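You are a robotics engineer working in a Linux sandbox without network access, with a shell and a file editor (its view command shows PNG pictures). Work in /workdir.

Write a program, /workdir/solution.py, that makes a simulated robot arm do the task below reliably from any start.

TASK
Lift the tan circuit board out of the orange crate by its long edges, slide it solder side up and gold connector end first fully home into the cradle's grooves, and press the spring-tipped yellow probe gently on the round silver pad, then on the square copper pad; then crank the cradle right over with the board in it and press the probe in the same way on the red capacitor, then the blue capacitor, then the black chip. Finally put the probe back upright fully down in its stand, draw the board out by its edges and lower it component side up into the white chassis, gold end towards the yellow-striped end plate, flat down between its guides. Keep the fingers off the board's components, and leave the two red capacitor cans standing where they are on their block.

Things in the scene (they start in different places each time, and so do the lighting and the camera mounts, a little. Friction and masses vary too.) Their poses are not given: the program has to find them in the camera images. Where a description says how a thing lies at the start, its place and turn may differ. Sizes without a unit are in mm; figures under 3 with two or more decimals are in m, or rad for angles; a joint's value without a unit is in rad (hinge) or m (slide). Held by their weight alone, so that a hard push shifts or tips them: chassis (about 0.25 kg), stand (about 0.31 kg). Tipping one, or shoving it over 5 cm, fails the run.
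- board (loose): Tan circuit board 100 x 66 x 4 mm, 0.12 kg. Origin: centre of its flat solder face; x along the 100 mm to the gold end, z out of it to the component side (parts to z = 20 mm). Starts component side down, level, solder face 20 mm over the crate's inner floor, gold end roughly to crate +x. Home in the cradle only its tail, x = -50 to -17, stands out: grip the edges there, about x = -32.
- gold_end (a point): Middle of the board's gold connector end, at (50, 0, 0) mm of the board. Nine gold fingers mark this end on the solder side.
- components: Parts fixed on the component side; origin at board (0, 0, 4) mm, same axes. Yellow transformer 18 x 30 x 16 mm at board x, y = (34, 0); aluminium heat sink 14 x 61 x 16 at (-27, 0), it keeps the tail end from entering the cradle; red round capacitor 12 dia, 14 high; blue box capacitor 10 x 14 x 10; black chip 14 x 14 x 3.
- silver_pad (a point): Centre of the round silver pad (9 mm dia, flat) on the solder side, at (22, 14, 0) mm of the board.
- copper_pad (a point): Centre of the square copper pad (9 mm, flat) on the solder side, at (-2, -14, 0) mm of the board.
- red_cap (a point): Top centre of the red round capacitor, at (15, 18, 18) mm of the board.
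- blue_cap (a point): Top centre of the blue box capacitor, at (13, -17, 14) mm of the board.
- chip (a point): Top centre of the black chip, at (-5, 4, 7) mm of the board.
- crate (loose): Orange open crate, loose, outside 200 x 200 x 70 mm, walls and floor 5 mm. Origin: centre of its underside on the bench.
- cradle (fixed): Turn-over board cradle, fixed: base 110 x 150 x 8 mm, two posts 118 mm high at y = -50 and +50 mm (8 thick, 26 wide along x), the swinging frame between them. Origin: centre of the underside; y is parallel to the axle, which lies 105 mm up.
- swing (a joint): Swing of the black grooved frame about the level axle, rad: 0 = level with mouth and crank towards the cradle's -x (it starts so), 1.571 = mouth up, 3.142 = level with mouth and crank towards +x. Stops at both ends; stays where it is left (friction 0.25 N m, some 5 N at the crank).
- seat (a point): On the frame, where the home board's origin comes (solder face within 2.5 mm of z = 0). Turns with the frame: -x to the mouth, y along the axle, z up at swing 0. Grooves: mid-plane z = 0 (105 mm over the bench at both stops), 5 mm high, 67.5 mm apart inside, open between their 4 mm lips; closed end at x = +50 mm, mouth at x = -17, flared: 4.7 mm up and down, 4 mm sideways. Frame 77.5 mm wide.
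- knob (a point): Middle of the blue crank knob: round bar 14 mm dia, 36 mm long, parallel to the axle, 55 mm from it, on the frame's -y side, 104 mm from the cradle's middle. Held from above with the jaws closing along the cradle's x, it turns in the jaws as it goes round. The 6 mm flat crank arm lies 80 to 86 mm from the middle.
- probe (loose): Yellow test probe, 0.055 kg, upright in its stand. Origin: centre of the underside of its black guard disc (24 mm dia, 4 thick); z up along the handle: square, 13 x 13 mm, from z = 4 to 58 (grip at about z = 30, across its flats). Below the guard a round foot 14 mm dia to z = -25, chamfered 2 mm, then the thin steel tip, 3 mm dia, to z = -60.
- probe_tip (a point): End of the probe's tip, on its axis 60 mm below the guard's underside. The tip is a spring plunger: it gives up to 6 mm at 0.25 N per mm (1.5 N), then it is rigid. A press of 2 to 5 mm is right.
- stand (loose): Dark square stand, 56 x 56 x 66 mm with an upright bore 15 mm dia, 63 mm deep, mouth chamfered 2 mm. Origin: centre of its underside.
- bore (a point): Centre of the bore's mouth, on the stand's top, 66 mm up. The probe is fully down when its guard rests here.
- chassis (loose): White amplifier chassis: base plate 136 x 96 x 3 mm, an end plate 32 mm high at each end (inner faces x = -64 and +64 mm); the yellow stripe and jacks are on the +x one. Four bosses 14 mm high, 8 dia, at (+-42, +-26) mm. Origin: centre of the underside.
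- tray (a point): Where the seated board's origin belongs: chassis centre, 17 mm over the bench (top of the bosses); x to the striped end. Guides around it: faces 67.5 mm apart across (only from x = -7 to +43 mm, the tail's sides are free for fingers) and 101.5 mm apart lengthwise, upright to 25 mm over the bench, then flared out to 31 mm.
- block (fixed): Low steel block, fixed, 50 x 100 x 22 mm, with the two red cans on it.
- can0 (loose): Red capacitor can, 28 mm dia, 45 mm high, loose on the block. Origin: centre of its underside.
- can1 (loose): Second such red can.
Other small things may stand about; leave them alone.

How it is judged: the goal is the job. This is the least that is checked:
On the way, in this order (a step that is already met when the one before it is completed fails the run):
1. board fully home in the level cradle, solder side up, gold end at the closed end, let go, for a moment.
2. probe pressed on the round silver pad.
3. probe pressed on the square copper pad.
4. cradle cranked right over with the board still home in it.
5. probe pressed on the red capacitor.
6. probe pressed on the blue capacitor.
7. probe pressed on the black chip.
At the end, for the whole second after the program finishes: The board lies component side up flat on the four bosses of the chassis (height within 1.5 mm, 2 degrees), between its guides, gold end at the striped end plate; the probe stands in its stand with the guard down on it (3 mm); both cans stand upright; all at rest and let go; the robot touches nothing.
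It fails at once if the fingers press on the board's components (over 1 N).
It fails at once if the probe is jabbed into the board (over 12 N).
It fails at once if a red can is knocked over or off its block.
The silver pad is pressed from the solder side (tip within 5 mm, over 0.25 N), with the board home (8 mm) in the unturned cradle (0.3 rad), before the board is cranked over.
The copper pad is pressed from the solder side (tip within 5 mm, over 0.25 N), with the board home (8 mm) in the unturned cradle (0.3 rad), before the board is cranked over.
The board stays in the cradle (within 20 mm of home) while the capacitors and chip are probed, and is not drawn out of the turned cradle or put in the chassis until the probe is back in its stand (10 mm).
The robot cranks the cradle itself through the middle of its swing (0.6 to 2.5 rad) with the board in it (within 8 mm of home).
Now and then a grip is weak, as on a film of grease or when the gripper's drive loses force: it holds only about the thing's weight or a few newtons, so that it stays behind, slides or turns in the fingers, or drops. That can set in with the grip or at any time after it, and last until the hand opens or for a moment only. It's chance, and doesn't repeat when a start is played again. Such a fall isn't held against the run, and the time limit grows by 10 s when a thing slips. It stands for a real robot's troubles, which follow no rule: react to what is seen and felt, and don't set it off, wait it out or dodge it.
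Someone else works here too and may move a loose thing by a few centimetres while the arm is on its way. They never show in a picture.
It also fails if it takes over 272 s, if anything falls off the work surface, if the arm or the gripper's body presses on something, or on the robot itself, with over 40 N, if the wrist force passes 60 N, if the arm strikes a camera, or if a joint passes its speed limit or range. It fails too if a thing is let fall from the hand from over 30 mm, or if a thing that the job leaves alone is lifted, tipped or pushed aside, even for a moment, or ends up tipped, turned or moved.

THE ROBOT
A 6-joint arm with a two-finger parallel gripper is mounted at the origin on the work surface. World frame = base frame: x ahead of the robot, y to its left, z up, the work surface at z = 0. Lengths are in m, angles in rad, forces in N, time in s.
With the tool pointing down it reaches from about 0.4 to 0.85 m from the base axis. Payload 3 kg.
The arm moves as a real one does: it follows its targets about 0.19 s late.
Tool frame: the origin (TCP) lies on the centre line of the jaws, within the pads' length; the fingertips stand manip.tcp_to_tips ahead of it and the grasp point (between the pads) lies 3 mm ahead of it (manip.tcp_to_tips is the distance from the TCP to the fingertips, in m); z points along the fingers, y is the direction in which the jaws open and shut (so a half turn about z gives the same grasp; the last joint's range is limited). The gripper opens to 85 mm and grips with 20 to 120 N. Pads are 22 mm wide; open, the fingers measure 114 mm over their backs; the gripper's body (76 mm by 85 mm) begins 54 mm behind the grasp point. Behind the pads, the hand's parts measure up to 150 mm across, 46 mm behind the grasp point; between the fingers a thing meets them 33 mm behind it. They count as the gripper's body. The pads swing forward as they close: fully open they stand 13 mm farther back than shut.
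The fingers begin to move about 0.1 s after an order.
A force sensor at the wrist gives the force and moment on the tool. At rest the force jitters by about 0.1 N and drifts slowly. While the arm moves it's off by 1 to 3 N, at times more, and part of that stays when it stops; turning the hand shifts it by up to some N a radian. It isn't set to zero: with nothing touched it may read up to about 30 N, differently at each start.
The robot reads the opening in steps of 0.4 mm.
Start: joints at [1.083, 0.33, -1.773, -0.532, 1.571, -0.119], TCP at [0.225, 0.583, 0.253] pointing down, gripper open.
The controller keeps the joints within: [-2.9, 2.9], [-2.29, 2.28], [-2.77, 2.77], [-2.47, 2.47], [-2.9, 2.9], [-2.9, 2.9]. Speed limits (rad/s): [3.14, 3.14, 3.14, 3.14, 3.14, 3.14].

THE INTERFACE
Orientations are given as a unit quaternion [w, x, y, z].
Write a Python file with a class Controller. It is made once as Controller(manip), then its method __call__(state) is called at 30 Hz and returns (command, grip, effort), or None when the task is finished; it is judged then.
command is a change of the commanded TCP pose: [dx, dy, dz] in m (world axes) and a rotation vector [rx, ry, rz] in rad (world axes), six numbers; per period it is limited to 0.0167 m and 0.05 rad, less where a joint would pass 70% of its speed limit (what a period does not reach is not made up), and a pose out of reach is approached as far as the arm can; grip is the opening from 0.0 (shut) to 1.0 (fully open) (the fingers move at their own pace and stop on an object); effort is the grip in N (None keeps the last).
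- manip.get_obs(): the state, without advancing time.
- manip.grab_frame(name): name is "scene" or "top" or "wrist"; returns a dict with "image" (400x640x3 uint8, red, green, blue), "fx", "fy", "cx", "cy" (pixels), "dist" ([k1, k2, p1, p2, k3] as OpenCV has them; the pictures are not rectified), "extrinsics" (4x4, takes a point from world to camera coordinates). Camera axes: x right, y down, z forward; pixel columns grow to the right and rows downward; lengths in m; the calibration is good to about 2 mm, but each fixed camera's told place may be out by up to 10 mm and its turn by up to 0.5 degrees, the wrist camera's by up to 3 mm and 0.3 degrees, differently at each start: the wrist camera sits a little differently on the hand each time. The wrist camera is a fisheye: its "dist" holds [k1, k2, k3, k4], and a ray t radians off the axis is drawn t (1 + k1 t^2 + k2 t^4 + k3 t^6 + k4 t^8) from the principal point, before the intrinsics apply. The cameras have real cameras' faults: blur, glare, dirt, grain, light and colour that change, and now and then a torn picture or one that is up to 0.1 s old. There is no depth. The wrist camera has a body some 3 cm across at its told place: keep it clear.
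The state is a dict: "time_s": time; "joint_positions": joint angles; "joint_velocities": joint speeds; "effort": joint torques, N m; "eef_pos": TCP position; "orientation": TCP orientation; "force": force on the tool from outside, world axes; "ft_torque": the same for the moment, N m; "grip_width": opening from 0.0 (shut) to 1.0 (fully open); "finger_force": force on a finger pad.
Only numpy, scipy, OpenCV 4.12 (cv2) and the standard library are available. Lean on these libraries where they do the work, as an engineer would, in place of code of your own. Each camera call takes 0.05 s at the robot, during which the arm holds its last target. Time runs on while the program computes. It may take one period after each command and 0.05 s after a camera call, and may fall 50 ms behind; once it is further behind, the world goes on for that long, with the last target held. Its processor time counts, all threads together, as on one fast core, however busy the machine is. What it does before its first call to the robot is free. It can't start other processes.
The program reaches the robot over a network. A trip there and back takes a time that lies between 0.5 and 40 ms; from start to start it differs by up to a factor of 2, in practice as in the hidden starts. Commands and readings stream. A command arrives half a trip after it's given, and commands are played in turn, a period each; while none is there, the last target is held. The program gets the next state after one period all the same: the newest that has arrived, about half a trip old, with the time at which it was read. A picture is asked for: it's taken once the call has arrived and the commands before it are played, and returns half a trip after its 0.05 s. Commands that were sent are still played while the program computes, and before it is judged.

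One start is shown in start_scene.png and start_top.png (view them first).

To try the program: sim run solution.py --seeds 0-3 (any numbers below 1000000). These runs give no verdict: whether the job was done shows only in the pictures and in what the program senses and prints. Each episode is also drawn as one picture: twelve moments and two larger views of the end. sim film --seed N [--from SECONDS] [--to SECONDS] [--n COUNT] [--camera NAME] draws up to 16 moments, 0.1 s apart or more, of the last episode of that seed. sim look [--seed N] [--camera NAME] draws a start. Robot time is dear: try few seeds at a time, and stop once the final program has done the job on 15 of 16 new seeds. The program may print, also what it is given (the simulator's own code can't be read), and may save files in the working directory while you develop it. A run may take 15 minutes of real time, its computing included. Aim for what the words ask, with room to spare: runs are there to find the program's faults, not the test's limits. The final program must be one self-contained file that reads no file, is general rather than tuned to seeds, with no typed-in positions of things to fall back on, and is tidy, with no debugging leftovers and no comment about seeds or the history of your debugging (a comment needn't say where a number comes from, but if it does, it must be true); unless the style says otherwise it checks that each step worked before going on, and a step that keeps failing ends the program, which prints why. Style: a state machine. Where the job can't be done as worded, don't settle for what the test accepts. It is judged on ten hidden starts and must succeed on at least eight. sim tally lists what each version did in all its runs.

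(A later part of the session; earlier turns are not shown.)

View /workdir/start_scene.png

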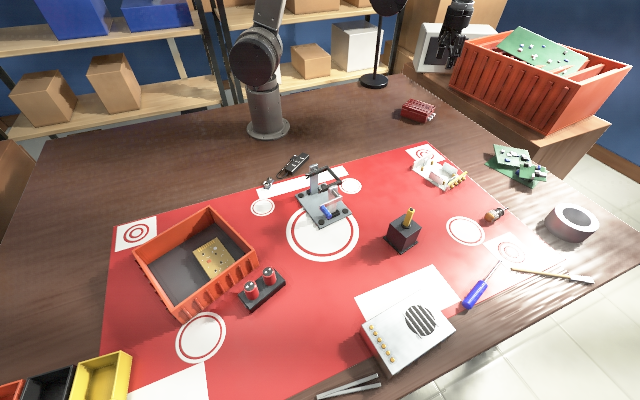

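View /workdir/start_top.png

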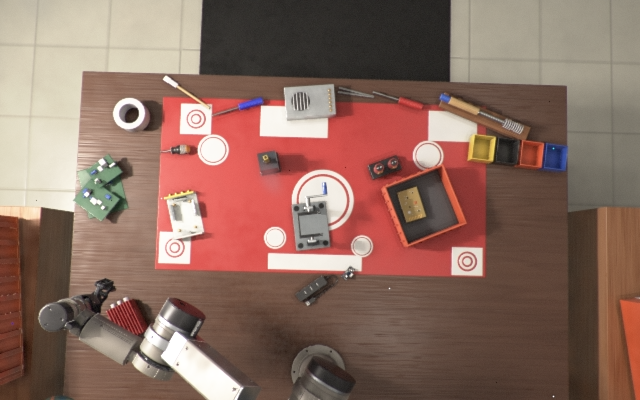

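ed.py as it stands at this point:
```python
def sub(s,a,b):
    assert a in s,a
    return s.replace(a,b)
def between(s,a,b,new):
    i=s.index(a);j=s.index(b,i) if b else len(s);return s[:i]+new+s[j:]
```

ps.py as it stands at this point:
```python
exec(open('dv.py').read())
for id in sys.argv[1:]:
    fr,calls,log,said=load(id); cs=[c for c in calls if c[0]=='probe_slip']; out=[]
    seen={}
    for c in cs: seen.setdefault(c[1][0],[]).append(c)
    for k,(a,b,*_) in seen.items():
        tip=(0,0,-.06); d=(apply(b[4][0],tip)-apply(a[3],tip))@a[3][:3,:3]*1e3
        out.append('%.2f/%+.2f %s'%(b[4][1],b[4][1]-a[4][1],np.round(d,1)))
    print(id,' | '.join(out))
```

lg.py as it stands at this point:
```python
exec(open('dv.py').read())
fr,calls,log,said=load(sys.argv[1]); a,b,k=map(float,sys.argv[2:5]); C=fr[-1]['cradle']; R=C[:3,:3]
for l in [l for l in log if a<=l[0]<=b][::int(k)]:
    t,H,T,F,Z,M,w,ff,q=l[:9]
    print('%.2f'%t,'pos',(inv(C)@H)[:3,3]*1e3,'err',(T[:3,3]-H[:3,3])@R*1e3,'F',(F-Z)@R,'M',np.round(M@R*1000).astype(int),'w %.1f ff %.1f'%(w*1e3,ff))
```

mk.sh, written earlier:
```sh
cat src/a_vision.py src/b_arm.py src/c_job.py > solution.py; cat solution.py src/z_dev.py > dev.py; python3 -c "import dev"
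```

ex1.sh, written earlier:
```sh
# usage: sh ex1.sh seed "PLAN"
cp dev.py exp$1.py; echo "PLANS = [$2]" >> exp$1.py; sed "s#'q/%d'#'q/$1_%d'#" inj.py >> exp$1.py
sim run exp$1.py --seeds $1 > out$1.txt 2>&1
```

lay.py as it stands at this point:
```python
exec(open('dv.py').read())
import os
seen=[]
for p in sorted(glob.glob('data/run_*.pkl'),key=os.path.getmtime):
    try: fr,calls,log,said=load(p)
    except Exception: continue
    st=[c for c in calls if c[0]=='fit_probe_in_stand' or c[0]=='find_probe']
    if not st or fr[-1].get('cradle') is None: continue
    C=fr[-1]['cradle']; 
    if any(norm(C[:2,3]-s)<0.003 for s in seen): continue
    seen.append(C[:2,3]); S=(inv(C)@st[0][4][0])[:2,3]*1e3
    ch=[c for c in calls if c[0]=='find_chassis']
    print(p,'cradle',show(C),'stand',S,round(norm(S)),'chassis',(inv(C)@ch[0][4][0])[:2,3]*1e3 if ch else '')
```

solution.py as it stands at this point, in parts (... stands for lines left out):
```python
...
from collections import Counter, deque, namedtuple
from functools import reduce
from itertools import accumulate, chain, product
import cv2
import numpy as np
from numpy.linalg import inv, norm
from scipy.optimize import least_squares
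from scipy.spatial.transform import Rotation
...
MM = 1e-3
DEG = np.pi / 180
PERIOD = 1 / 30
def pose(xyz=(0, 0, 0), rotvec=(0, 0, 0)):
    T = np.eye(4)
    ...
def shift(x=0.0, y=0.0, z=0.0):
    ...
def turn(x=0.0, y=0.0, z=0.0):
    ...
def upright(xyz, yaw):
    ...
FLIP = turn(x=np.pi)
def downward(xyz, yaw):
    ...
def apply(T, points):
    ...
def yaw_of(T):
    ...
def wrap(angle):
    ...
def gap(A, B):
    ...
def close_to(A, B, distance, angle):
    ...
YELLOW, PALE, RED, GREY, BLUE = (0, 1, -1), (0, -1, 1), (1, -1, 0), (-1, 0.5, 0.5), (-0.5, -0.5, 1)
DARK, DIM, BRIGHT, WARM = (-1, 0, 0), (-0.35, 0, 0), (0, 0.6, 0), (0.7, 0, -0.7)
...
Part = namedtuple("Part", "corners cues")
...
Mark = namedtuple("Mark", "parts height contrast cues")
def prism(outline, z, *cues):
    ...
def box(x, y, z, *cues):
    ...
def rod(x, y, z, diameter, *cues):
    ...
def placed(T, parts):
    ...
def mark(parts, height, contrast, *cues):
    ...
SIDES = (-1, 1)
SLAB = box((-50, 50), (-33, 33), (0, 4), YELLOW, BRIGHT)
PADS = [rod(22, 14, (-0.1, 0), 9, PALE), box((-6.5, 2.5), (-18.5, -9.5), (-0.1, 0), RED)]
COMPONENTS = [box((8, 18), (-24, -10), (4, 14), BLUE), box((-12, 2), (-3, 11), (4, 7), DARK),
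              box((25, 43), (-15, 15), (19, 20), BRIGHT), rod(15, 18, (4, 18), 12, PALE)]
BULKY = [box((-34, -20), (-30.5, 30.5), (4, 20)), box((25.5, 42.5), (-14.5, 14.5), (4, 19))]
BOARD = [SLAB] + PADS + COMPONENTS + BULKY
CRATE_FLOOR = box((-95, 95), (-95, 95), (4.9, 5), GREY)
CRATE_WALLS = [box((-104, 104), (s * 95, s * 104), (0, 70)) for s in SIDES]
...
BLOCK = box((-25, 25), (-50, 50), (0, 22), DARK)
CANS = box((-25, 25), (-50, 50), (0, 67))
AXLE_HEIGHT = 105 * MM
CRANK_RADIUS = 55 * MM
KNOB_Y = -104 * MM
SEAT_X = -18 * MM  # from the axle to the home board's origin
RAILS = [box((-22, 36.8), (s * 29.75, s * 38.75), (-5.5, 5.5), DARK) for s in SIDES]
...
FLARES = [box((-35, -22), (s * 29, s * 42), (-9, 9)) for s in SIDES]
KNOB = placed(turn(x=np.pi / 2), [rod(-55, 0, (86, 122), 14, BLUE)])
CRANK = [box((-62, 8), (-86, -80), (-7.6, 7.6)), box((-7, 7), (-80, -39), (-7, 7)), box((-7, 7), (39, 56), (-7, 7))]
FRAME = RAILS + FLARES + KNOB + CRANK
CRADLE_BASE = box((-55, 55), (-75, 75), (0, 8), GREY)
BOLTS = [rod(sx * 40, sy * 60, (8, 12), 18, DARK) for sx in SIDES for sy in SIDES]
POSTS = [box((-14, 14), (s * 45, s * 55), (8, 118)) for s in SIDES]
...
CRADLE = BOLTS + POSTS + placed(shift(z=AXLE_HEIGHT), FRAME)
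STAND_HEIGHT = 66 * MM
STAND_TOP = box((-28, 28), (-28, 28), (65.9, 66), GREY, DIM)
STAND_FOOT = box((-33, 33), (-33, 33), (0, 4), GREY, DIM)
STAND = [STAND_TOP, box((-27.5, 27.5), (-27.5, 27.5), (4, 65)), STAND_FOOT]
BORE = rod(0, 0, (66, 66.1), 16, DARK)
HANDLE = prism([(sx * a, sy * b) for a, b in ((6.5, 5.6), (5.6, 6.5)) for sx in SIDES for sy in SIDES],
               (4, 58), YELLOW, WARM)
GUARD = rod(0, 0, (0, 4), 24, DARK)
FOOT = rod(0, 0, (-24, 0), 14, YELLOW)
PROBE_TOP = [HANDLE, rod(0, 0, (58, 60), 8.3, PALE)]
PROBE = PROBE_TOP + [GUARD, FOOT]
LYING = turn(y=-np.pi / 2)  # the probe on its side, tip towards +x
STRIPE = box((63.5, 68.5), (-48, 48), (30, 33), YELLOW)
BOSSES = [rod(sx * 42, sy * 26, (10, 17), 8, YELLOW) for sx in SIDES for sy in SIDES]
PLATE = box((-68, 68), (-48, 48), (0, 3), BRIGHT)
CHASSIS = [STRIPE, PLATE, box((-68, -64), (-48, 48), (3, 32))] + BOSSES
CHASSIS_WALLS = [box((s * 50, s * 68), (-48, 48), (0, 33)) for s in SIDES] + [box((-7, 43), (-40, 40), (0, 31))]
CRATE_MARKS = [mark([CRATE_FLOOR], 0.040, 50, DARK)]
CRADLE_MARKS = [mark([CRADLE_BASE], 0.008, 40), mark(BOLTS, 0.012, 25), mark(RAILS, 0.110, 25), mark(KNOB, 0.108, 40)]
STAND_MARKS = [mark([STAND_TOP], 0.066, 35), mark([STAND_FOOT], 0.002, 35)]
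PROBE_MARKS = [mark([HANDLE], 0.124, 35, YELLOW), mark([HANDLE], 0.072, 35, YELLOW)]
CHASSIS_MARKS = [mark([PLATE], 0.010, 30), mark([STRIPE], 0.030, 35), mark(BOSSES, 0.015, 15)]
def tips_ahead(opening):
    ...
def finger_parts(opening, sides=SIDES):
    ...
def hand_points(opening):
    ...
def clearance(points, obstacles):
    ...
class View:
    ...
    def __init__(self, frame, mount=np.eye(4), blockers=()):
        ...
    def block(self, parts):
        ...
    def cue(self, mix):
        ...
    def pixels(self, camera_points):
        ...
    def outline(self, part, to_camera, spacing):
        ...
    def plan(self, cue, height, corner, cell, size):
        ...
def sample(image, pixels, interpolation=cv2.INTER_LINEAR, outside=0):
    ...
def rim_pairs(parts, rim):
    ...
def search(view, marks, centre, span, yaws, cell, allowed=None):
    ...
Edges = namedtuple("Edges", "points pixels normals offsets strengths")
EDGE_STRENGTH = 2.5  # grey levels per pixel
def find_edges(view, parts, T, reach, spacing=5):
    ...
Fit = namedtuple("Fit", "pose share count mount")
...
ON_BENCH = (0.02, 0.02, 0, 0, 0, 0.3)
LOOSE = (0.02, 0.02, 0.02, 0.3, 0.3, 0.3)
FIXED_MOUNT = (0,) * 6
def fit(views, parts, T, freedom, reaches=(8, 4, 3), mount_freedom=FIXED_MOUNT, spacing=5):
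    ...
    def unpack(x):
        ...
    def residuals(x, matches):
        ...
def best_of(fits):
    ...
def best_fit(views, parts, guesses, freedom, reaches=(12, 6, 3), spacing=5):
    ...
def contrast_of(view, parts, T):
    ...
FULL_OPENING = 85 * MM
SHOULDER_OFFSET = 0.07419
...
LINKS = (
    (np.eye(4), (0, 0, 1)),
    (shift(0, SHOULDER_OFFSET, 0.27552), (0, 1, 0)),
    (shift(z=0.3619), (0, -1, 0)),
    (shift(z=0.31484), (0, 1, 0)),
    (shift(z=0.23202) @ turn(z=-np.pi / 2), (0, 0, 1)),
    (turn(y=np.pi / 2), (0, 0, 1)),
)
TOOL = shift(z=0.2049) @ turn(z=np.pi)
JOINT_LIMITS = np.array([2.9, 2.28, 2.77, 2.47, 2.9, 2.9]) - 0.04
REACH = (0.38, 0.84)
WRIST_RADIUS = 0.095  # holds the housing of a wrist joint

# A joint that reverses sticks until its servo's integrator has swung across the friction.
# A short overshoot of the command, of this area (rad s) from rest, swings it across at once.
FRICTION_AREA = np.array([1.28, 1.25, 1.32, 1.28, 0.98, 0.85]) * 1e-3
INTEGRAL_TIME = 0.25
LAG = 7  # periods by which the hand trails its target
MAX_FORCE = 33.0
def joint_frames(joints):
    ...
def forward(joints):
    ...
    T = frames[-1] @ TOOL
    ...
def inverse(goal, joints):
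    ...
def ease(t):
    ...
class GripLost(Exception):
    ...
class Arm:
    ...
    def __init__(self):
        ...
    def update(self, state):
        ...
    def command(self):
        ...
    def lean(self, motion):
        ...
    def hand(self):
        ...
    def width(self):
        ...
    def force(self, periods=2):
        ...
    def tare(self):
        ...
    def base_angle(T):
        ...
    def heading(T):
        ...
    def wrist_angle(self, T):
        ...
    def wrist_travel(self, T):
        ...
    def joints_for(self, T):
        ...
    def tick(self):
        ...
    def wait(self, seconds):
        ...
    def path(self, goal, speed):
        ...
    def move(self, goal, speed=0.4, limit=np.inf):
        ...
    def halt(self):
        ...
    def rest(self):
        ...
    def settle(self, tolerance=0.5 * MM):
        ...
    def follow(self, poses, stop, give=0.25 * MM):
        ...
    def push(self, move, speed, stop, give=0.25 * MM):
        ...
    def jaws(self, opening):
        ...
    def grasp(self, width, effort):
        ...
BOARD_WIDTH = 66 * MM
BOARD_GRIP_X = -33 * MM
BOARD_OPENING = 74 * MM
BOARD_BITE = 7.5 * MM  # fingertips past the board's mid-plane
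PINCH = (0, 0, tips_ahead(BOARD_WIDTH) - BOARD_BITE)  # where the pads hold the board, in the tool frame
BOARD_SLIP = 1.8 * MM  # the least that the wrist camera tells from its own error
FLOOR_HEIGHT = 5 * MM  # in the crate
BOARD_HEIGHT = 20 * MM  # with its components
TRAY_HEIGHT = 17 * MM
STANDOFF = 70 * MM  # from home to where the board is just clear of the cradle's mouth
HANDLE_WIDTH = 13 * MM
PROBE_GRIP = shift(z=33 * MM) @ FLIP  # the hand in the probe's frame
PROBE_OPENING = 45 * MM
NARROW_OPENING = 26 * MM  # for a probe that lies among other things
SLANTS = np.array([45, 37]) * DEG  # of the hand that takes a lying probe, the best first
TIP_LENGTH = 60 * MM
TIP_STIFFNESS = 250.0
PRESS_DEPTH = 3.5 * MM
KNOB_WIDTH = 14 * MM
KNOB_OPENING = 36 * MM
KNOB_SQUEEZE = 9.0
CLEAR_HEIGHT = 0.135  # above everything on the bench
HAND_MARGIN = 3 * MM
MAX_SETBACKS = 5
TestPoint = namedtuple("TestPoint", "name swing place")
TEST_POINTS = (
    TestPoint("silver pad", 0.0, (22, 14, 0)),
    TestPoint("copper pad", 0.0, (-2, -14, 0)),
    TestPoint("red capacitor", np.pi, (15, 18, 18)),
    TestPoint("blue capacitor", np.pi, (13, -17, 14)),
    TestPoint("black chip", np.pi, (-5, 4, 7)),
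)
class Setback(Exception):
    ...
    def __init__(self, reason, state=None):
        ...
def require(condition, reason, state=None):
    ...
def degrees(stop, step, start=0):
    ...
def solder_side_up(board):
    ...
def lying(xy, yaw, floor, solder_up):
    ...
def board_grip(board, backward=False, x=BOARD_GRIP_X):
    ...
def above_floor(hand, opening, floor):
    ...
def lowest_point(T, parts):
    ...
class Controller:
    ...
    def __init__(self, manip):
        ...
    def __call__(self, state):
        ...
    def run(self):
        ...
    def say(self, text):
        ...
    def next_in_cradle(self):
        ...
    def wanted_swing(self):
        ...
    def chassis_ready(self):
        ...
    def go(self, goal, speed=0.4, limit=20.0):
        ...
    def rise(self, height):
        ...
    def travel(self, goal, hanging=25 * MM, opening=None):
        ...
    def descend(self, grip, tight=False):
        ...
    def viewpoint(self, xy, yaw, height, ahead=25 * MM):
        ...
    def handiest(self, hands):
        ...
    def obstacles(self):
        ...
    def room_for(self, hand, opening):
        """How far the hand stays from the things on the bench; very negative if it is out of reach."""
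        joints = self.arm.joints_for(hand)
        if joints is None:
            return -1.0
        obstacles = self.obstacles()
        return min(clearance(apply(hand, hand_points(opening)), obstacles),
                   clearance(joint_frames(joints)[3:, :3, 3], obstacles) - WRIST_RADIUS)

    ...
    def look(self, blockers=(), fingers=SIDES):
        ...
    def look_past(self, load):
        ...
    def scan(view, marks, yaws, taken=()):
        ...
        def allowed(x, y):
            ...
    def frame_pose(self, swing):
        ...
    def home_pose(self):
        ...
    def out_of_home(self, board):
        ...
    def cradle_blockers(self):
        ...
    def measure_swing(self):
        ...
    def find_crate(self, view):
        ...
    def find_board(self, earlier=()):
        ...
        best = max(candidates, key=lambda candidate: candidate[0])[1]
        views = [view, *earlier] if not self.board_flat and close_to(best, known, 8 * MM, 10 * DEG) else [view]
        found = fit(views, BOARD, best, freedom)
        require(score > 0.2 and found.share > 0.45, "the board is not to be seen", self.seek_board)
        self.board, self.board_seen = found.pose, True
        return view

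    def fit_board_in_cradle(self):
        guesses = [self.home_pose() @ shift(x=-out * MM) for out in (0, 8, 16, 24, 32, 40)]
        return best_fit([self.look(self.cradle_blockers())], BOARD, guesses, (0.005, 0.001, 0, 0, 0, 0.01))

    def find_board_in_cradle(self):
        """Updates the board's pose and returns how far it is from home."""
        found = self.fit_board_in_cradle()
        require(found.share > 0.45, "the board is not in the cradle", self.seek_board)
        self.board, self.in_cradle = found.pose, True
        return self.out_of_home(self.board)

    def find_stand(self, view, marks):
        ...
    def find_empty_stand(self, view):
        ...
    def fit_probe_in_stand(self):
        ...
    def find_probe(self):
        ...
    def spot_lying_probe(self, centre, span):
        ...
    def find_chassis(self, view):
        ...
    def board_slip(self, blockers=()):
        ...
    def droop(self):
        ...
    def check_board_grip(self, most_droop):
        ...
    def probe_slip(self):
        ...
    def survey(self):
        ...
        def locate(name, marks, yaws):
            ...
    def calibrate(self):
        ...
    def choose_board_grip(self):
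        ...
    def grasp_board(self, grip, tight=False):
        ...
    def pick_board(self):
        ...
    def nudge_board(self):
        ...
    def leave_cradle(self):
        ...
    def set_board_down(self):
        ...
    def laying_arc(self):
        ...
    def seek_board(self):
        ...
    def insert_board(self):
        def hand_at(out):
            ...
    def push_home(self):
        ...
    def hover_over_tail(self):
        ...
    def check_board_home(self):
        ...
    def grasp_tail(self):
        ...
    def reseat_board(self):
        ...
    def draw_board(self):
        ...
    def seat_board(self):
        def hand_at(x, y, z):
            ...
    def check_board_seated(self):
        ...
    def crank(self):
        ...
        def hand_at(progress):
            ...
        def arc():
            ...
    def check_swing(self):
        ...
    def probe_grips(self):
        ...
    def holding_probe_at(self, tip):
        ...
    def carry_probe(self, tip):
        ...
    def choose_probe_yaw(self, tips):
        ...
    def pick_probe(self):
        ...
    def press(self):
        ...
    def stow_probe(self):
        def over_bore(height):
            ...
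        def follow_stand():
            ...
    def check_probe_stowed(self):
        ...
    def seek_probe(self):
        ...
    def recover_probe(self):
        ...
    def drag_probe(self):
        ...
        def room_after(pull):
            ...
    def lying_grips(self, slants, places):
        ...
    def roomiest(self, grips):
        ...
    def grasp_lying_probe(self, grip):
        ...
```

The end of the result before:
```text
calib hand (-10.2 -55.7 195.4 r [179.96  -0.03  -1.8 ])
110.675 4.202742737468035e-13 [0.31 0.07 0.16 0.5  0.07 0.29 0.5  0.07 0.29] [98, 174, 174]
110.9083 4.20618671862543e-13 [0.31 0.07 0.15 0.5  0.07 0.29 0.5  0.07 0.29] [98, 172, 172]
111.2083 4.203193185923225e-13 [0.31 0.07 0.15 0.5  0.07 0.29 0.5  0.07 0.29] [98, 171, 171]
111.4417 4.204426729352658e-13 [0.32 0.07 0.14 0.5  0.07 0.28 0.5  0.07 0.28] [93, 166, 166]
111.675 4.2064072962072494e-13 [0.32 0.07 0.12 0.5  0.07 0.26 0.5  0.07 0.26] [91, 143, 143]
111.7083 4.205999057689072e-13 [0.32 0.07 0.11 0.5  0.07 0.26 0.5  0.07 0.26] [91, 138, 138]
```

```bash
cd /workdir && python - <<'E'
from ed import *
s=open('src/c_job.py').read()
s=sub(s,"""        obstacles = self.obstacles()
        return min(clearance(apply(hand, hand_points(opening)), obstacles),
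                   clearance(joint_frames(joints)[3:, :3, 3], obstacles) - WRIST_RADIUS)
""","""        obstacles, wrist_link = self.obstacles(), np.linspace(*joint_frames(joints)[3:5, :3, 3], 6)
        return min(clearance(apply(hand, hand_points(opening)), obstacles),
                   clearance(wrist_link, obstacles) - WRIST_RADIUS)
""")
s=sub(s,"How far the hand stays from","How far hand and wrist stay from")
open('src/c_job.py','w').write(s)
s=open('src/b_arm.py').read()
s=sub(s,"WRIST_RADIUS = 0.095  # holds the housing of a wrist joint\n","WRIST_RADIUS = 0.075  # of the link between the fourth and fifth joints, with a margin\n")
open('src/b_arm.py','w').write(s)
E
sh mk.sh; awk 'length>120' solution.py
rm -rf q; mkdir q
sh ex1.sh 15 "(None,'press',1,1.6,6,14,'press',3)" &
sh ex1.sh 21 "(None,'insert_board',1,4.4,3,20,'pick_probe',1)" &
sh ex1.sh 19 "('noprobe','draw_board',1,3.2,4,90,'seat_board',1)" &
sim run dev.py --seeds 23 > out23.txt 2>&1 &
wait; cat out15.txt out21.txt out19.txt out23.txt
```

```text
seed 15: ran (99.27 s, 4.52 s of it while the program computed)
  peaks (forces smoothed over 0.04 s; joint_speed as a share of its limit): {'wrist_N': 12.46, 'joint_speed': 0.52}
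  printed:
    PLAN (None, 'press', 1, 1.6, 6, 14, 'press', 3)
       0.0 s  survey
    data/run_4489348262
       0.2 s  calibrate
      10.2 s  pick_board
      19.9 s  insert_board
      28.5 s  check_board_home
      29.6 s  pick_probe
      35.5 s  press
    INJECT 37.0833 [0.5  0.12 0.23]
      37.8 s  press: the thing slipped out of the fingers
      37.8 s  seek_probe
      43.1 s  recover_probe
      46.0 s  recover_probe: there is no room for a slanted grip on the probe
      46.0 s  drag_probe
      61.8 s  recover_probe
      73.1 s  stow_probe
      84.5 s  check_probe_stowed
      87.4 s  pick_probe
      92.4 s  press
      98.0 s  pressed the silver pad by 2.7 mm
      98.0 s  press
seed 15 drawn, picture: /workdir/pics/film_55_15.png
1 run
seed 21: ran (83.46 s, 2.56 s of it while the program computed)
  peaks (forces smoothed over 0.04 s; joint_speed as a share of its limit): {'wrist_N': 13.72, 'joint_speed': 0.46}
  printed:
    PLAN (None, 'insert_board', 1, 4.4, 3, 20, 'pick_probe', 1)
       0.0 s  survey
    data/run_4489144273
       0.2 s  calibrate
      13.3 s  pick_board
      20.6 s  insert_board
    INJECT 25.0 [ 0.48 -0.26  0.23]
      25.7 s  insert_board: the board has slipped in the fingers
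      25.7 s  set_board_down
      26.7 s  set_board_down: the thing slipped out of the fingers
      26.7 s  seek_board
      31.4 s  pick_board
      35.7 s  check_swing
      40.5 s  pick_board
      51.1 s  pick_board: the board is not held by its tail
      51.1 s  set_board_down
      58.2 s  pick_board
      67.4 s  insert_board
      80.9 s  check_board_home
      82.0 s  pick_probe
seed 21 drawn, picture: /workdir/pics/film_54_21.png
1 run
seed 19: ran (66.39 s, 3.01 s of it while the program computed)
  peaks (forces smoothed over 0.04 s; joint_speed as a share of its limit): {'wrist_N': 18.24, 'joint_speed': 0.46}
  printed:
    PLAN ('noprobe', 'draw_board', 1, 3.2, 4, 90, 'seat_board', 1)
       0.0 s  survey
    data/run_4490284201
       0.2 s  calibrate
      10.5 s  pick_board
      20.6 s  insert_board
      31.3 s  check_board_home
      32.3 s  crank
      43.9 s  check_swing
      46.5 s  check_board_home
      49.4 s  draw_board
    INJECT 52.5917 [0.57 0.08 0.11]
      58.7 s  draw_board: the board did not come with the fingers
      58.7 s  draw_board
      65.0 s  seat_board
seed 19 drawn, picture: /workdir/pics/film_57_19.png
1 run
seed 23: ran (144.73 s, 2.29 s of it while the program computed)
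  peaks (forces smoothed over 0.04 s; joint_speed as a share of its limit): {'wrist_N': 24.65, 'joint_speed': 0.48}; upsets: ['chassis was moved 27 mm at 2.5 s']
  printed:
       0.0 s  survey
    data/run_4490412984
       0.2 s  calibrate
      11.5 s  pick_board
      20.6 s  insert_board
      29.2 s  check_board_home
      30.4 s  pick_probe
      37.0 s  press
      42.8 s  pressed the silver pad by 2.6 mm
      42.8 s  press
      48.1 s  pressed the copper pad by 4.0 mm
      48.1 s  stow_probe
      56.8 s  check_probe_stowed
      58.0 s  crank
      69.4 s  check_swing
      72.0 s  check_board_home
      74.6 s  pick_probe
      81.3 s  press
      84.1 s  press: the probe has slipped in the fingers
      84.1 s  stow_probe
      93.4 s  check_probe_stowed
      94.7 s  pick_probe
      99.4 s  press
     105.0 s  pressed the red capacitor by 2.8 mm
     105.0 s  press
     109.2 s  pressed the blue capacitor by 2.8 mm
     109.2 s  press
     114.6 s  pressed the black chip by 3.9 mm
     114.6 s  stow_probe
     123.0 s  check_probe_stowed
     124.2 s  draw_board
     131.3 s  seat_board
     141.9 s  check_board_seated
     143.4 s  done
seed 23 drawn, picture: /workdir/pics/film_56_23.png
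1 run
```

```bash
cd /workdir && python ps.py 4490412984; python lg.py 4490412984 80 84.2 3 | awk '{print $1,$(NF-2),$NF}' | tr '\n' ';'; sed -n 1,30p solution.py; cp solution.py final_v1.py; sim run solution.py --seeds 100-107 > f1.txt 2>&1; grep -v -E "^ +[0-9.]+ s  [a-z_]+$" f1.txt
```

```text
4490412984 0.80/+0.04 [-0.2  0.2  0.1] | 0.83/-0.01 [-0.5  0.1  1.2] | 0.79/-0.01 [-0.3  0.3  0.3] | 0.80/-0.01 [-0.1  0.2 -0.1] | 0.84/+0.01 [-0.7 -0.1  0.5] | 0.79/+0.04 [0.8 0.  2.2] | 0.77/+0.34 [ 0.6 -0.  -4. ] | 0.80/+0.05 [0.  0.2 0.1] | 0.79/+0.04 [-0.2 -0.   1.4] | 0.81/+0.04 [1.2 0.  1.9] | 0.79/+0.10 [0.7 0.1 0.5] | 0.73/+0.10 [ 0.9  0.1 -0. ] | 0.85/+0.13 [0.7 0.2 1. ] | 0.80/+0.07 [0.4 0.1 0.9] | 0.82/+0.07 [0.8 0.2 1.1]
80.03 44.9 0.0;80.12 32.9 0.0;80.22 18.3 0.0;80.33 12.4 41.2;80.42 12.4 41.2;80.53 12.4 41.2;80.62 12.4 40.6;80.72 12.4 40.6;80.83 12.4 40.6;80.92 12.4 40.6;81.03 12.4 40.6;81.12 12.4 40.6;81.22 12.4 40.6;81.38 12.4 40.6;81.48 12.4 40.6;81.58 12.8 4.4;81.68 12.4 43.9;81.78 12.4 43.9;81.88 12.4 43.9;81.98 12.4 43.9;82.08 12.4 43.9;82.18 12.4 43.9;82.28 12.4 43.9;82.38 12.4 43.9;82.48 12.4 43.9;82.58 12.4 43.9;82.68 12.4 43.9;82.78 12.4 43.9;82.88 12.4 43.9;82.98 12.4 43.9;83.08 12.4 43.9;83.18 12.4 43.9;83.28 12.4 43.9;83.38 12.4 43.9;83.48 12.4 43.9;83.58 12.4 43.9;83.68 12.4 43.9;83.78 12.4 43.9;83.88 12.4 43.9;83.98 12.4 43.9;84.08 12.4 43.9;"""Tests a circuit board in a turn-over cradle and fits it into its chassis.

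The file has four layers: geometry and part models, vision (a coarse search on
plan views, then edge fitting), arm motion, and the job's state machine.
Units are m, rad, N and s; the part models are written in mm.
"""
from collections import Counter, deque, namedtuple
from functools import reduce
from itertools import accumulate, chain, product

import cv2
import numpy as np
from numpy.linalg import inv, norm
from scipy.optimize import least_squares
from scipy.spatial.transform import Rotation

cv2.setNumThreads(1)

MM = 1e-3
DEG = np.pi / 180
PERIOD = 1 / 30


# ---------------------------------------------------------------- geometry

def pose(xyz=(0, 0, 0), rotvec=(0, 0, 0)):
    T = np.eye(4)
    T[:3, :3] = cv2.Rodrigues(np.array(rotvec, float))[0]
    T[:3, 3] = xyz
    return T
seed 100: ran (134.86 s, 1.17 s of it while the program computed)
  peaks (forces smoothed over 0.04 s; joint_speed as a share of its limit): {'wrist_N': 18.36, 'joint_speed': 0.45}
  printed:
      17.1 s  pick_board: the board is not held by its tail
      49.8 s  pressed the silver pad by 3.0 mm
      54.2 s  pressed the copper pad by 2.7 mm
      94.4 s  pressed the red capacitor by 3.1 mm
     100.0 s  pressed the blue capacitor by 3.7 mm
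     105.2 s  pressed the black chip by 3.6 mm
seed 101: ran (137.77 s, 1.23 s of it while the program computed)
  peaks (forces smoothed over 0.04 s; joint_speed as a share of its limit): {'wrist_N': 19.55, 'joint_speed': 0.56}
  printed:
      48.0 s  pressed the silver pad by 3.0 mm
      53.3 s  pressed the copper pad by 3.0 mm
      95.1 s  pressed the red capacitor by 2.6 mm
     101.1 s  pressed the blue capacitor by 3.2 mm
     105.3 s  pressed the black chip by 3.0 mm
seed 102: ran (120.92 s, 2.17 s of it while the program computed)
  peaks (forces smoothed over 0.04 s; joint_speed as a share of its limit): {'wrist_N': 19.6, 'joint_speed': 0.46}; upsets: ['chassis was moved 26 mm at 1.8 s']
  printed:
      42.1 s  pressed the silver pad by 2.9 mm
      46.4 s  pressed the copper pad by 2.8 mm
      82.8 s  pressed the red capacitor by 2.5 mm
      87.6 s  pressed the blue capacitor by 4.0 mm
      91.8 s  pressed the black chip by 3.4 mm
seed 103: ran (135.44 s, 1.43 s of it while the program computed)
  peaks (forces smoothed over 0.04 s; joint_speed as a share of its limit): {'wrist_N': 17.57, 'joint_speed': 0.56}; upsets: ['chassis was moved 18 mm at 36.9 s']
  printed:
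      48.8 s  pressed the silver pad by 4.0 mm
      54.1 s  pressed the copper pad by 3.2 mm
      93.4 s  pressed the red capacitor by 4.2 mm
      97.6 s  pressed the blue capacitor by 2.6 mm
     102.7 s  pressed the black chip by 3.7 mm
seed 104: ran (132.99 s, 1.67 s of it while the program computed)
  peaks (forces smoothed over 0.04 s; joint_speed as a share of its limit): {'wrist_N': 19.32, 'joint_speed': 0.49}
  printed:
      43.8 s  pressed the silver pad by 3.2 mm
      49.1 s  pressed the copper pad by 3.4 mm
      90.6 s  pressed the red capacitor by 3.5 mm
      95.8 s  pressed the blue capacitor by 3.5 mm
     102.0 s  pressed the black chip by 3.4 mm
seed 105: ran (156.91 s, 2.41 s of it while the program computed)
  peaks (forces smoothed over 0.04 s; joint_speed as a share of its limit): {'wrist_N': 18.47, 'joint_speed': 0.47}; upsets: ['chassis was moved 29 mm at 147.4 s']
  printed:
      21.5 s  pick_board: the thing slipped out of the fingers
      41.6 s  pick_board: the board is not held by its tail
      50.0 s  pick_board: the board has slipped in the fingers
      78.7 s  pressed the silver pad by 2.8 mm
      83.0 s  pressed the copper pad by 3.3 mm
     119.4 s  pressed the red capacitor by 2.7 mm
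     123.6 s  pressed the blue capacitor by 2.8 mm
     127.8 s  pressed the black chip by 3.0 mm
seed 106: ran (121.85 s, 1.76 s of it while the program computed)
  peaks (forces smoothed over 0.04 s; joint_speed as a share of its limit): {'wrist_N': 19.76, 'joint_speed': 0.57}
  printed:
      39.9 s  pressed the silver pad by 3.4 mm
      45.1 s  pressed the copper pad by 3.1 mm
      82.7 s  pressed the red capacitor by 3.4 mm
      86.9 s  pressed the blue capacitor by 3.7 mm
      92.1 s  pressed the black chip by 3.2 mm
seed 107: ran (162.08 s, 2.31 s of it while the program computed)
  peaks (forces smoothed over 0.04 s; joint_speed as a share of its limit): {'wrist_N': 23.33, 'joint_speed': 0.51}
  printed:
      17.9 s  pick_board: the board is not held by its tail
      26.0 s  pick_board: the board has slipped in the fingers
      53.9 s  press: the probe has slipped in the fingers
      75.3 s  pressed the silver pad by 3.8 mm
      80.5 s  pressed the copper pad by 3.3 mm
     118.9 s  pressed the red capacitor by 2.8 mm
     124.0 s  pressed the blue capacitor by 3.5 mm
     130.1 s  pressed the black chip by 3.9 mm
seed 100 drawn, picture: /workdir/pics/film_65_100.png
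seed 101 drawn, picture: /workdir/pics/film_65_101.png
seed 102 drawn, picture: /workdir/pics/film_65_102.png
seed 103 drawn, picture: /workdir/pics/film_65_103.png
seed 104 drawn, picture: /workdir/pics/film_65_104.png
seed 105 drawn, picture: /workdir/pics/film_65_105.png
seed 106 drawn, picture: /workdir/pics/film_65_106.png
seed 107 drawn, picture: /workdir/pics/film_65_107.png
8 run
```

```bash
cd /workdir && grep -c " s  done" f1.txt; sim run solution.py --seeds 108-115 > f2.txt 2>&1; grep -c " s  done" f2.txt; grep -v -E "^ +[0-9.]+ s  [a-z_]+$" f2.txt
```

```text
8
8
seed 108: ran (133.9 s, 1.42 s of it while the program computed)
  peaks (forces smoothed over 0.04 s; joint_speed as a share of its limit): {'wrist_N': 19.02, 'joint_speed': 0.47}; upsets: ['chassis was moved 27 mm at 122.2 s']
  printed:
      18.3 s  pick_board: the board is not held by its tail
      50.2 s  pressed the silver pad by 2.7 mm
      55.4 s  pressed the copper pad by 3.3 mm
      94.8 s  pressed the red capacitor by 3.0 mm
     100.1 s  pressed the blue capacitor by 3.3 mm
     104.4 s  pressed the black chip by 2.9 mm
seed 109: ran (126.62 s, 1.62 s of it while the program computed)
  peaks (forces smoothed over 0.04 s; joint_speed as a share of its limit): {'wrist_N': 17.59, 'joint_speed': 0.59}
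  printed:
      43.0 s  pressed the silver pad by 3.3 mm
      48.4 s  pressed the copper pad by 4.1 mm
      86.7 s  pressed the red capacitor by 3.0 mm
      91.1 s  pressed the blue capacitor by 2.9 mm
      95.3 s  pressed the black chip by 2.8 mm
seed 110: ran (128.32 s, 1.34 s of it while the program computed)
  peaks (forces smoothed over 0.04 s; joint_speed as a share of its limit): {'wrist_N': 18.9, 'joint_speed': 0.57}
  printed:
      46.5 s  pressed the silver pad by 4.2 mm
      50.8 s  pressed the copper pad by 2.8 mm
      88.5 s  pressed the red capacitor by 3.3 mm
      93.3 s  pressed the blue capacitor by 3.3 mm
      98.4 s  pressed the black chip by 3.6 mm
seed 111: ran (138.91 s, 1.52 s of it while the program computed)
  peaks (forces smoothed over 0.04 s; joint_speed as a share of its limit): {'wrist_N': 25.99, 'joint_speed': 0.47}
  printed:
      17.7 s  pick_board: the board is not held by its tail
      51.9 s  pressed the silver pad by 3.2 mm
      56.2 s  pressed the copper pad by 3.0 mm
      95.9 s  pressed the red capacitor by 2.8 mm
     100.1 s  pressed the blue capacitor by 2.6 mm
     105.4 s  pressed the black chip by 3.4 mm
seed 112: ran (125.73 s, 2.62 s of it while the program computed)
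  peaks (forces smoothed over 0.04 s; joint_speed as a share of its limit): {'wrist_N': 17.56, 'joint_speed': 0.52}
  printed:
      41.9 s  pressed the silver pad by 2.6 mm
      46.3 s  pressed the copper pad by 2.9 mm
      86.5 s  pressed the red capacitor by 3.5 mm
      91.9 s  pressed the blue capacitor by 2.7 mm
      96.1 s  pressed the black chip by 3.2 mm
seed 113: ran (162.72 s, 2.37 s of it while the program computed)
  peaks (forces smoothed over 0.04 s; joint_speed as a share of its limit): {'wrist_N': 23.11, 'joint_speed': 0.47}
  printed:
      17.9 s  pick_board: the board is not held by its tail
      25.7 s  pick_board: the board has slipped in the fingers
      33.6 s  pick_board: the board has slipped in the fingers
      34.1 s  set_board_down: the thing slipped out of the fingers
      75.9 s  pressed the silver pad by 3.3 mm
      81.1 s  pressed the copper pad by 2.7 mm
     122.6 s  pressed the red capacitor by 3.5 mm
     126.8 s  pressed the blue capacitor by 2.6 mm
     131.0 s  pressed the black chip by 3.1 mm
seed 114: ran (145.33 s, 2.67 s of it while the program computed)
  peaks (forces smoothed over 0.04 s; joint_speed as a share of its limit): {'wrist_N': 16.66, 'joint_speed': 0.59}
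  printed:
      40.1 s  press: the probe has slipped in the fingers
      61.4 s  pressed the silver pad by 3.3 mm
      65.7 s  pressed the copper pad by 2.9 mm
     104.5 s  pressed the red capacitor by 2.7 mm
     110.6 s  pressed the blue capacitor by 3.6 mm
     114.9 s  pressed the black chip by 3.2 mm
seed 115: ran (168.54 s, 1.92 s of it while the program computed)
  peaks (forces smoothed over 0.04 s; joint_speed as a share of its limit): {'wrist_N': 18.81, 'joint_speed': 0.58}
  printed:
      22.8 s  pick_board: the thing slipped out of the fingers
      59.2 s  pressed the silver pad by 3.4 mm
      64.5 s  pressed the copper pad by 3.9 mm
     103.7 s  pressed the red capacitor by 2.6 mm
     108.9 s  pressed the blue capacitor by 3.9 mm
     114.0 s  pressed the black chip by 4.3 mm
     130.1 s  draw_board: the thing slipped out of the fingers
     138.9 s  check_board_home: the board is 2.1 mm short of home
     144.3 s  check_board_home: the board is 2.0 mm short of home
seed 108 drawn, picture: /workdir/pics/film_73_108.png
seed 109 drawn, picture: /workdir/pics/film_73_109.png
seed 110 drawn, picture: /workdir/pics/film_73_110.png
seed 111 drawn, picture: /workdir/pics/film_73_111.png
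seed 112 drawn, picture: /workdir/pics/film_73_112.png
seed 113 drawn, picture: /workdir/pics/film_73_113.png
seed 114 drawn, picture: /workdir/pics/film_73_114.png
seed 115 drawn, picture: /workdir/pics/film_73_115.png
8 run
```

```bash
cd /workdir && python - <<'E'
exec(open('dv.py').read())
ims=[]
for s in range(100,116):
    im=cv2.imread(glob.glob('pics/film_*_%d.png'%s)[-1]); b=im[675:]
    ims.append(label(np.hstack([cv2.resize(b[20:330,130:400],(240,276)),cv2.resize(b[130:350,700:1120],(527,276))]),'      %d'%s))
tile(ims[:8],2,'e1.png'); tile(ims[8:],2,'e2.png')
import os
for p in sorted(glob.glob('data/run_*.pkl'),key=os.path.getmtime)[-34:]:
    fr,calls,log,said=load(p); best={}
    for c in calls:
        if c[0]=='fit_board_in_cradle':
            f=fr[c[1][0]]; H=f['cradle']@shift(z=AXLE_HEIGHT)@turn(y=f['swing'])@shift(SEAT_X,0,.002)@FLIP
            best[c[1][0]]=max(best.get(c[1][0],(0,)),(c[4][1]*c[4][2],'%s%.1f'%('T' if f['swing'] else 'L',-(inv(H)@c[4][0])[0,3]*1e3)))
    if best: print(p[9:19],' '.join(v[1] for v in best.values()))
E
sed -n '/seed 115: /,$p' f2.txt | tail -32 | head -22
```

View /workdir/e1.png

View /workdir/e2.png

```text
1353380364 L-0.8 T0.4 T0.4
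1353509187 L-0.7 T0.7 T0.7
1853722438 L-0.4 T0.5 T0.5
1854364498 L-0.6 T0.6 T0.6
1854406050 L-0.4 T0.2 T0.2
2377562675 L-0.2 T0.2 T0.2
2376323017 L-0.3 T0.1 T0.1
2376437672 L-0.5 T0.4 T0.3
2376511966 L-0.5 T0.4 T0.4
2762473702 L-0.3
2763056057 L-0.5
2956305232 L-0.8
2956403504 L-0.7 T0.1 T0.1
2956003095 L-0.5 T0.4 T0.4 L-0.7 T0.4 T0.4
2956250310 L-0.2 T0.3 T0.2 L-0.2 T0.2 T0.2
3431495783 L-0.4
3430507020 L-0.2
3429599409 L-0.4 T0.2 T0.3 T5.6 T5.6 T5.6 T5.0 T5.0 T4.8 T4.7 T4.6 T4.6 T4.4 T4.4 T4.3
3430498964 L-0.5 T0.3 T0.3
3729244201 L-0.3
3729180909 L-0.5 T0.3 T0.3 T0.3
3729157164 L-0.3 T0.6 T0.6 T12.3
4124871415 L-0.5 T0.3 T0.3 T5.2
4124878686 L-0.4
4490284201 L-0.5 T0.3 T0.3 T0.4
4489144273 L-0.6
4489348262 L-0.3
4490412984 L-0.3 T0.1 T0.1
      91.4 s  pick_probe
      97.7 s  press
     103.7 s  pressed the red capacitor by 2.6 mm
     103.7 s  press
     108.9 s  pressed the blue capacitor by 3.9 mm
     108.9 s  press
     114.0 s  pressed the black chip by 4.3 mm
     114.0 s  stow_probe
     122.9 s  check_probe_stowed
     124.1 s  draw_board
     130.1 s  draw_board: the thing slipped out of the fingers
     130.1 s  seek_board
     138.3 s  check_board_home
     138.9 s  check_board_home: the board is 2.1 mm short of home
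     138.9 s  reseat_board
     142.9 s  check_board_home
     144.3 s  check_board_home: the board is 2.0 mm short of home
     144.3 s  reseat_board
     148.4 s  check_board_home
     149.7 s  draw_board
     155.3 s  seat_board
     165.7 s  check_board_seated
```

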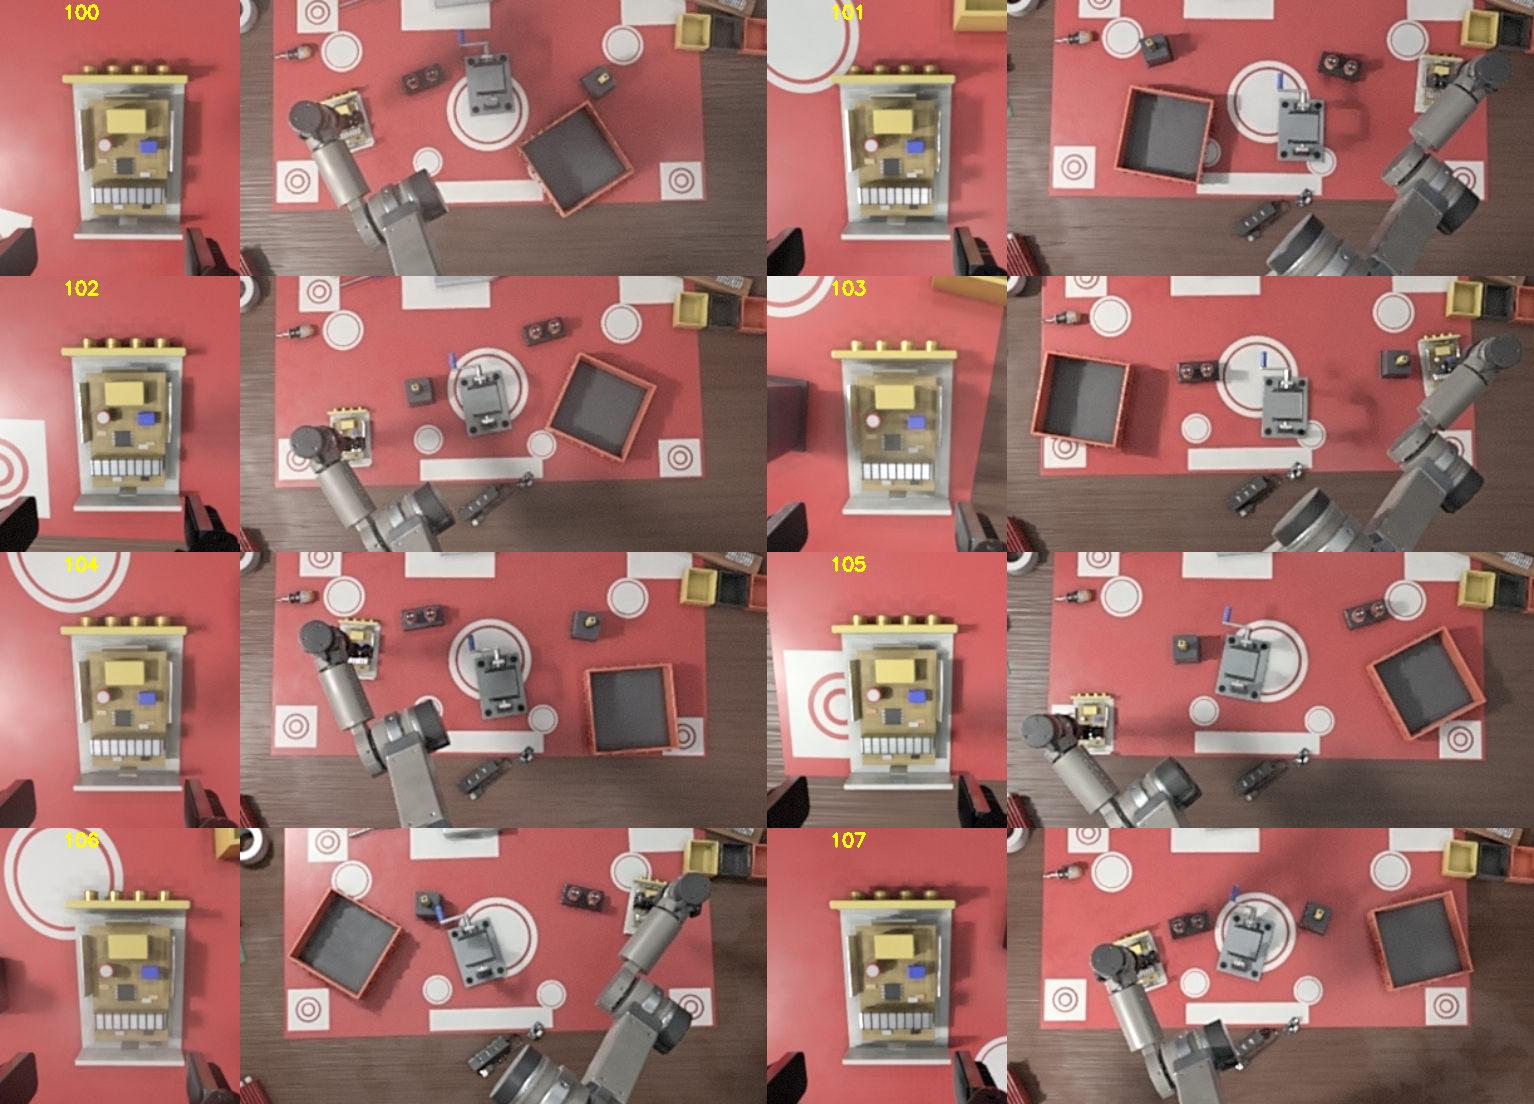

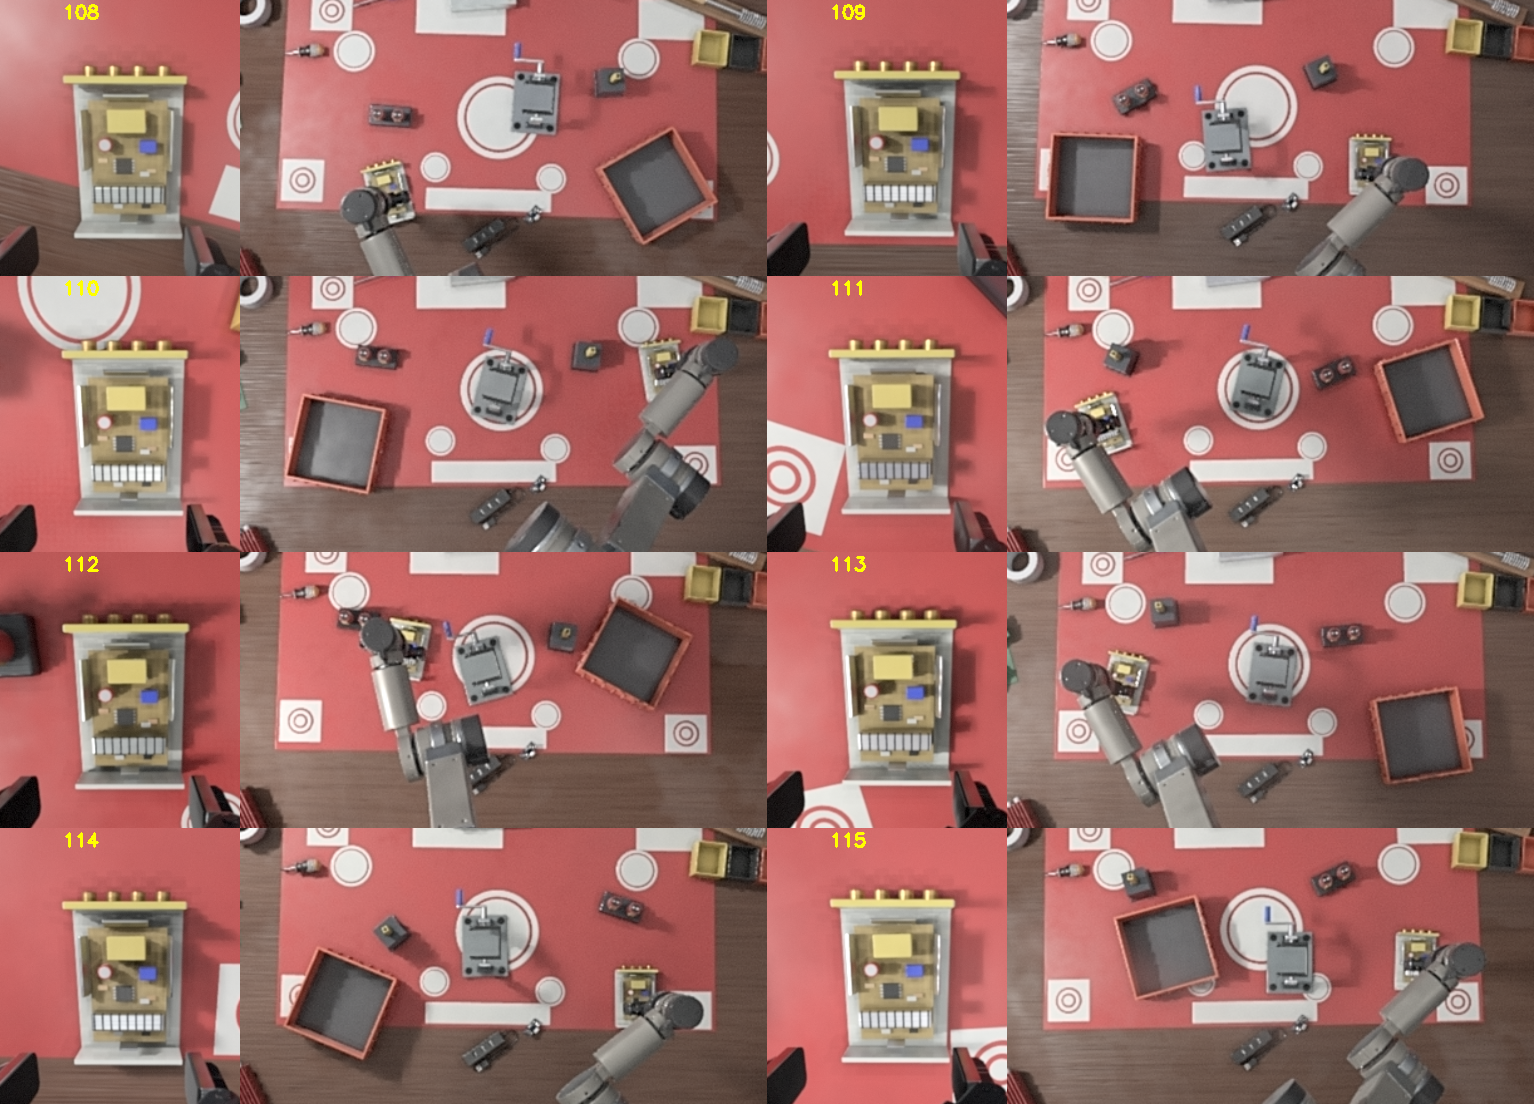

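```bash
cd /workdir && cp dev.py exp.py && cat >> exp.py <<'E'

class Controller(Controller):
    n = 0
    def check_board_home(s):
        out = yield from s.hover_over_tail(); s.say('out %.1f' % (out / MM))
        s.n += 1
        if s.n in (1, 4):
            yield from s.grasp_tail(); yield from s.arm.push(-0.004 * s.home_pose()[:3, 0], 0.02, 15.0); yield from s.arm.wait(.5); yield from s.arm.jaws(BOARD_OPENING)
            return s.check_board_home
        if s.n in (2, 5): return s.reseat_board
        if s.n == 3: s.to_test.clear(); return s.crank
        return None
E
sim run exp.py --seeds 115 2>&1 | tee o.txt; sim film --seed 109 --from 42.6 --to 42.7 --n 1 --camera wrist; sim film --help | head -20
```

```text
seed 115: ran (75.15 s, 1.13 s of it while the program computed)
  peaks (forces smoothed over 0.04 s; joint_speed as a share of its limit): {'wrist_N': 18.11, 'joint_speed': 0.46}
  printed:
       0.0 s  survey
    data/run_6377431730
       0.2 s  calibrate
      12.8 s  pick_board
      23.1 s  insert_board
      33.7 s  check_board_home
      34.9 s  out -0.6
      39.4 s  check_board_home
      40.5 s  out 3.8
      40.5 s  reseat_board
      44.8 s  check_board_home
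      46.0 s  out -0.7
      46.0 s  crank
      57.6 s  check_swing
      60.3 s  check_board_home
      62.8 s  out 0.4
      67.2 s  check_board_home
      68.4 s  out 2.8
      68.4 s  reseat_board
      72.6 s  check_board_home
      73.8 s  out 3.1
      73.8 s  done
seed 115 drawn, picture: /workdir/pics/film_74_115.png
1 run
picture: /workdir/pics/part_0_109.png
usage: sim film [-h] [--seed SEED] [--from START] [--to STOP] [--n N]
                [--camera CAMERA]

options:
  -h, --help       show this help message and exit
  --seed SEED
  --from START
  --to STOP
  --n N
  --camera CAMERA
```

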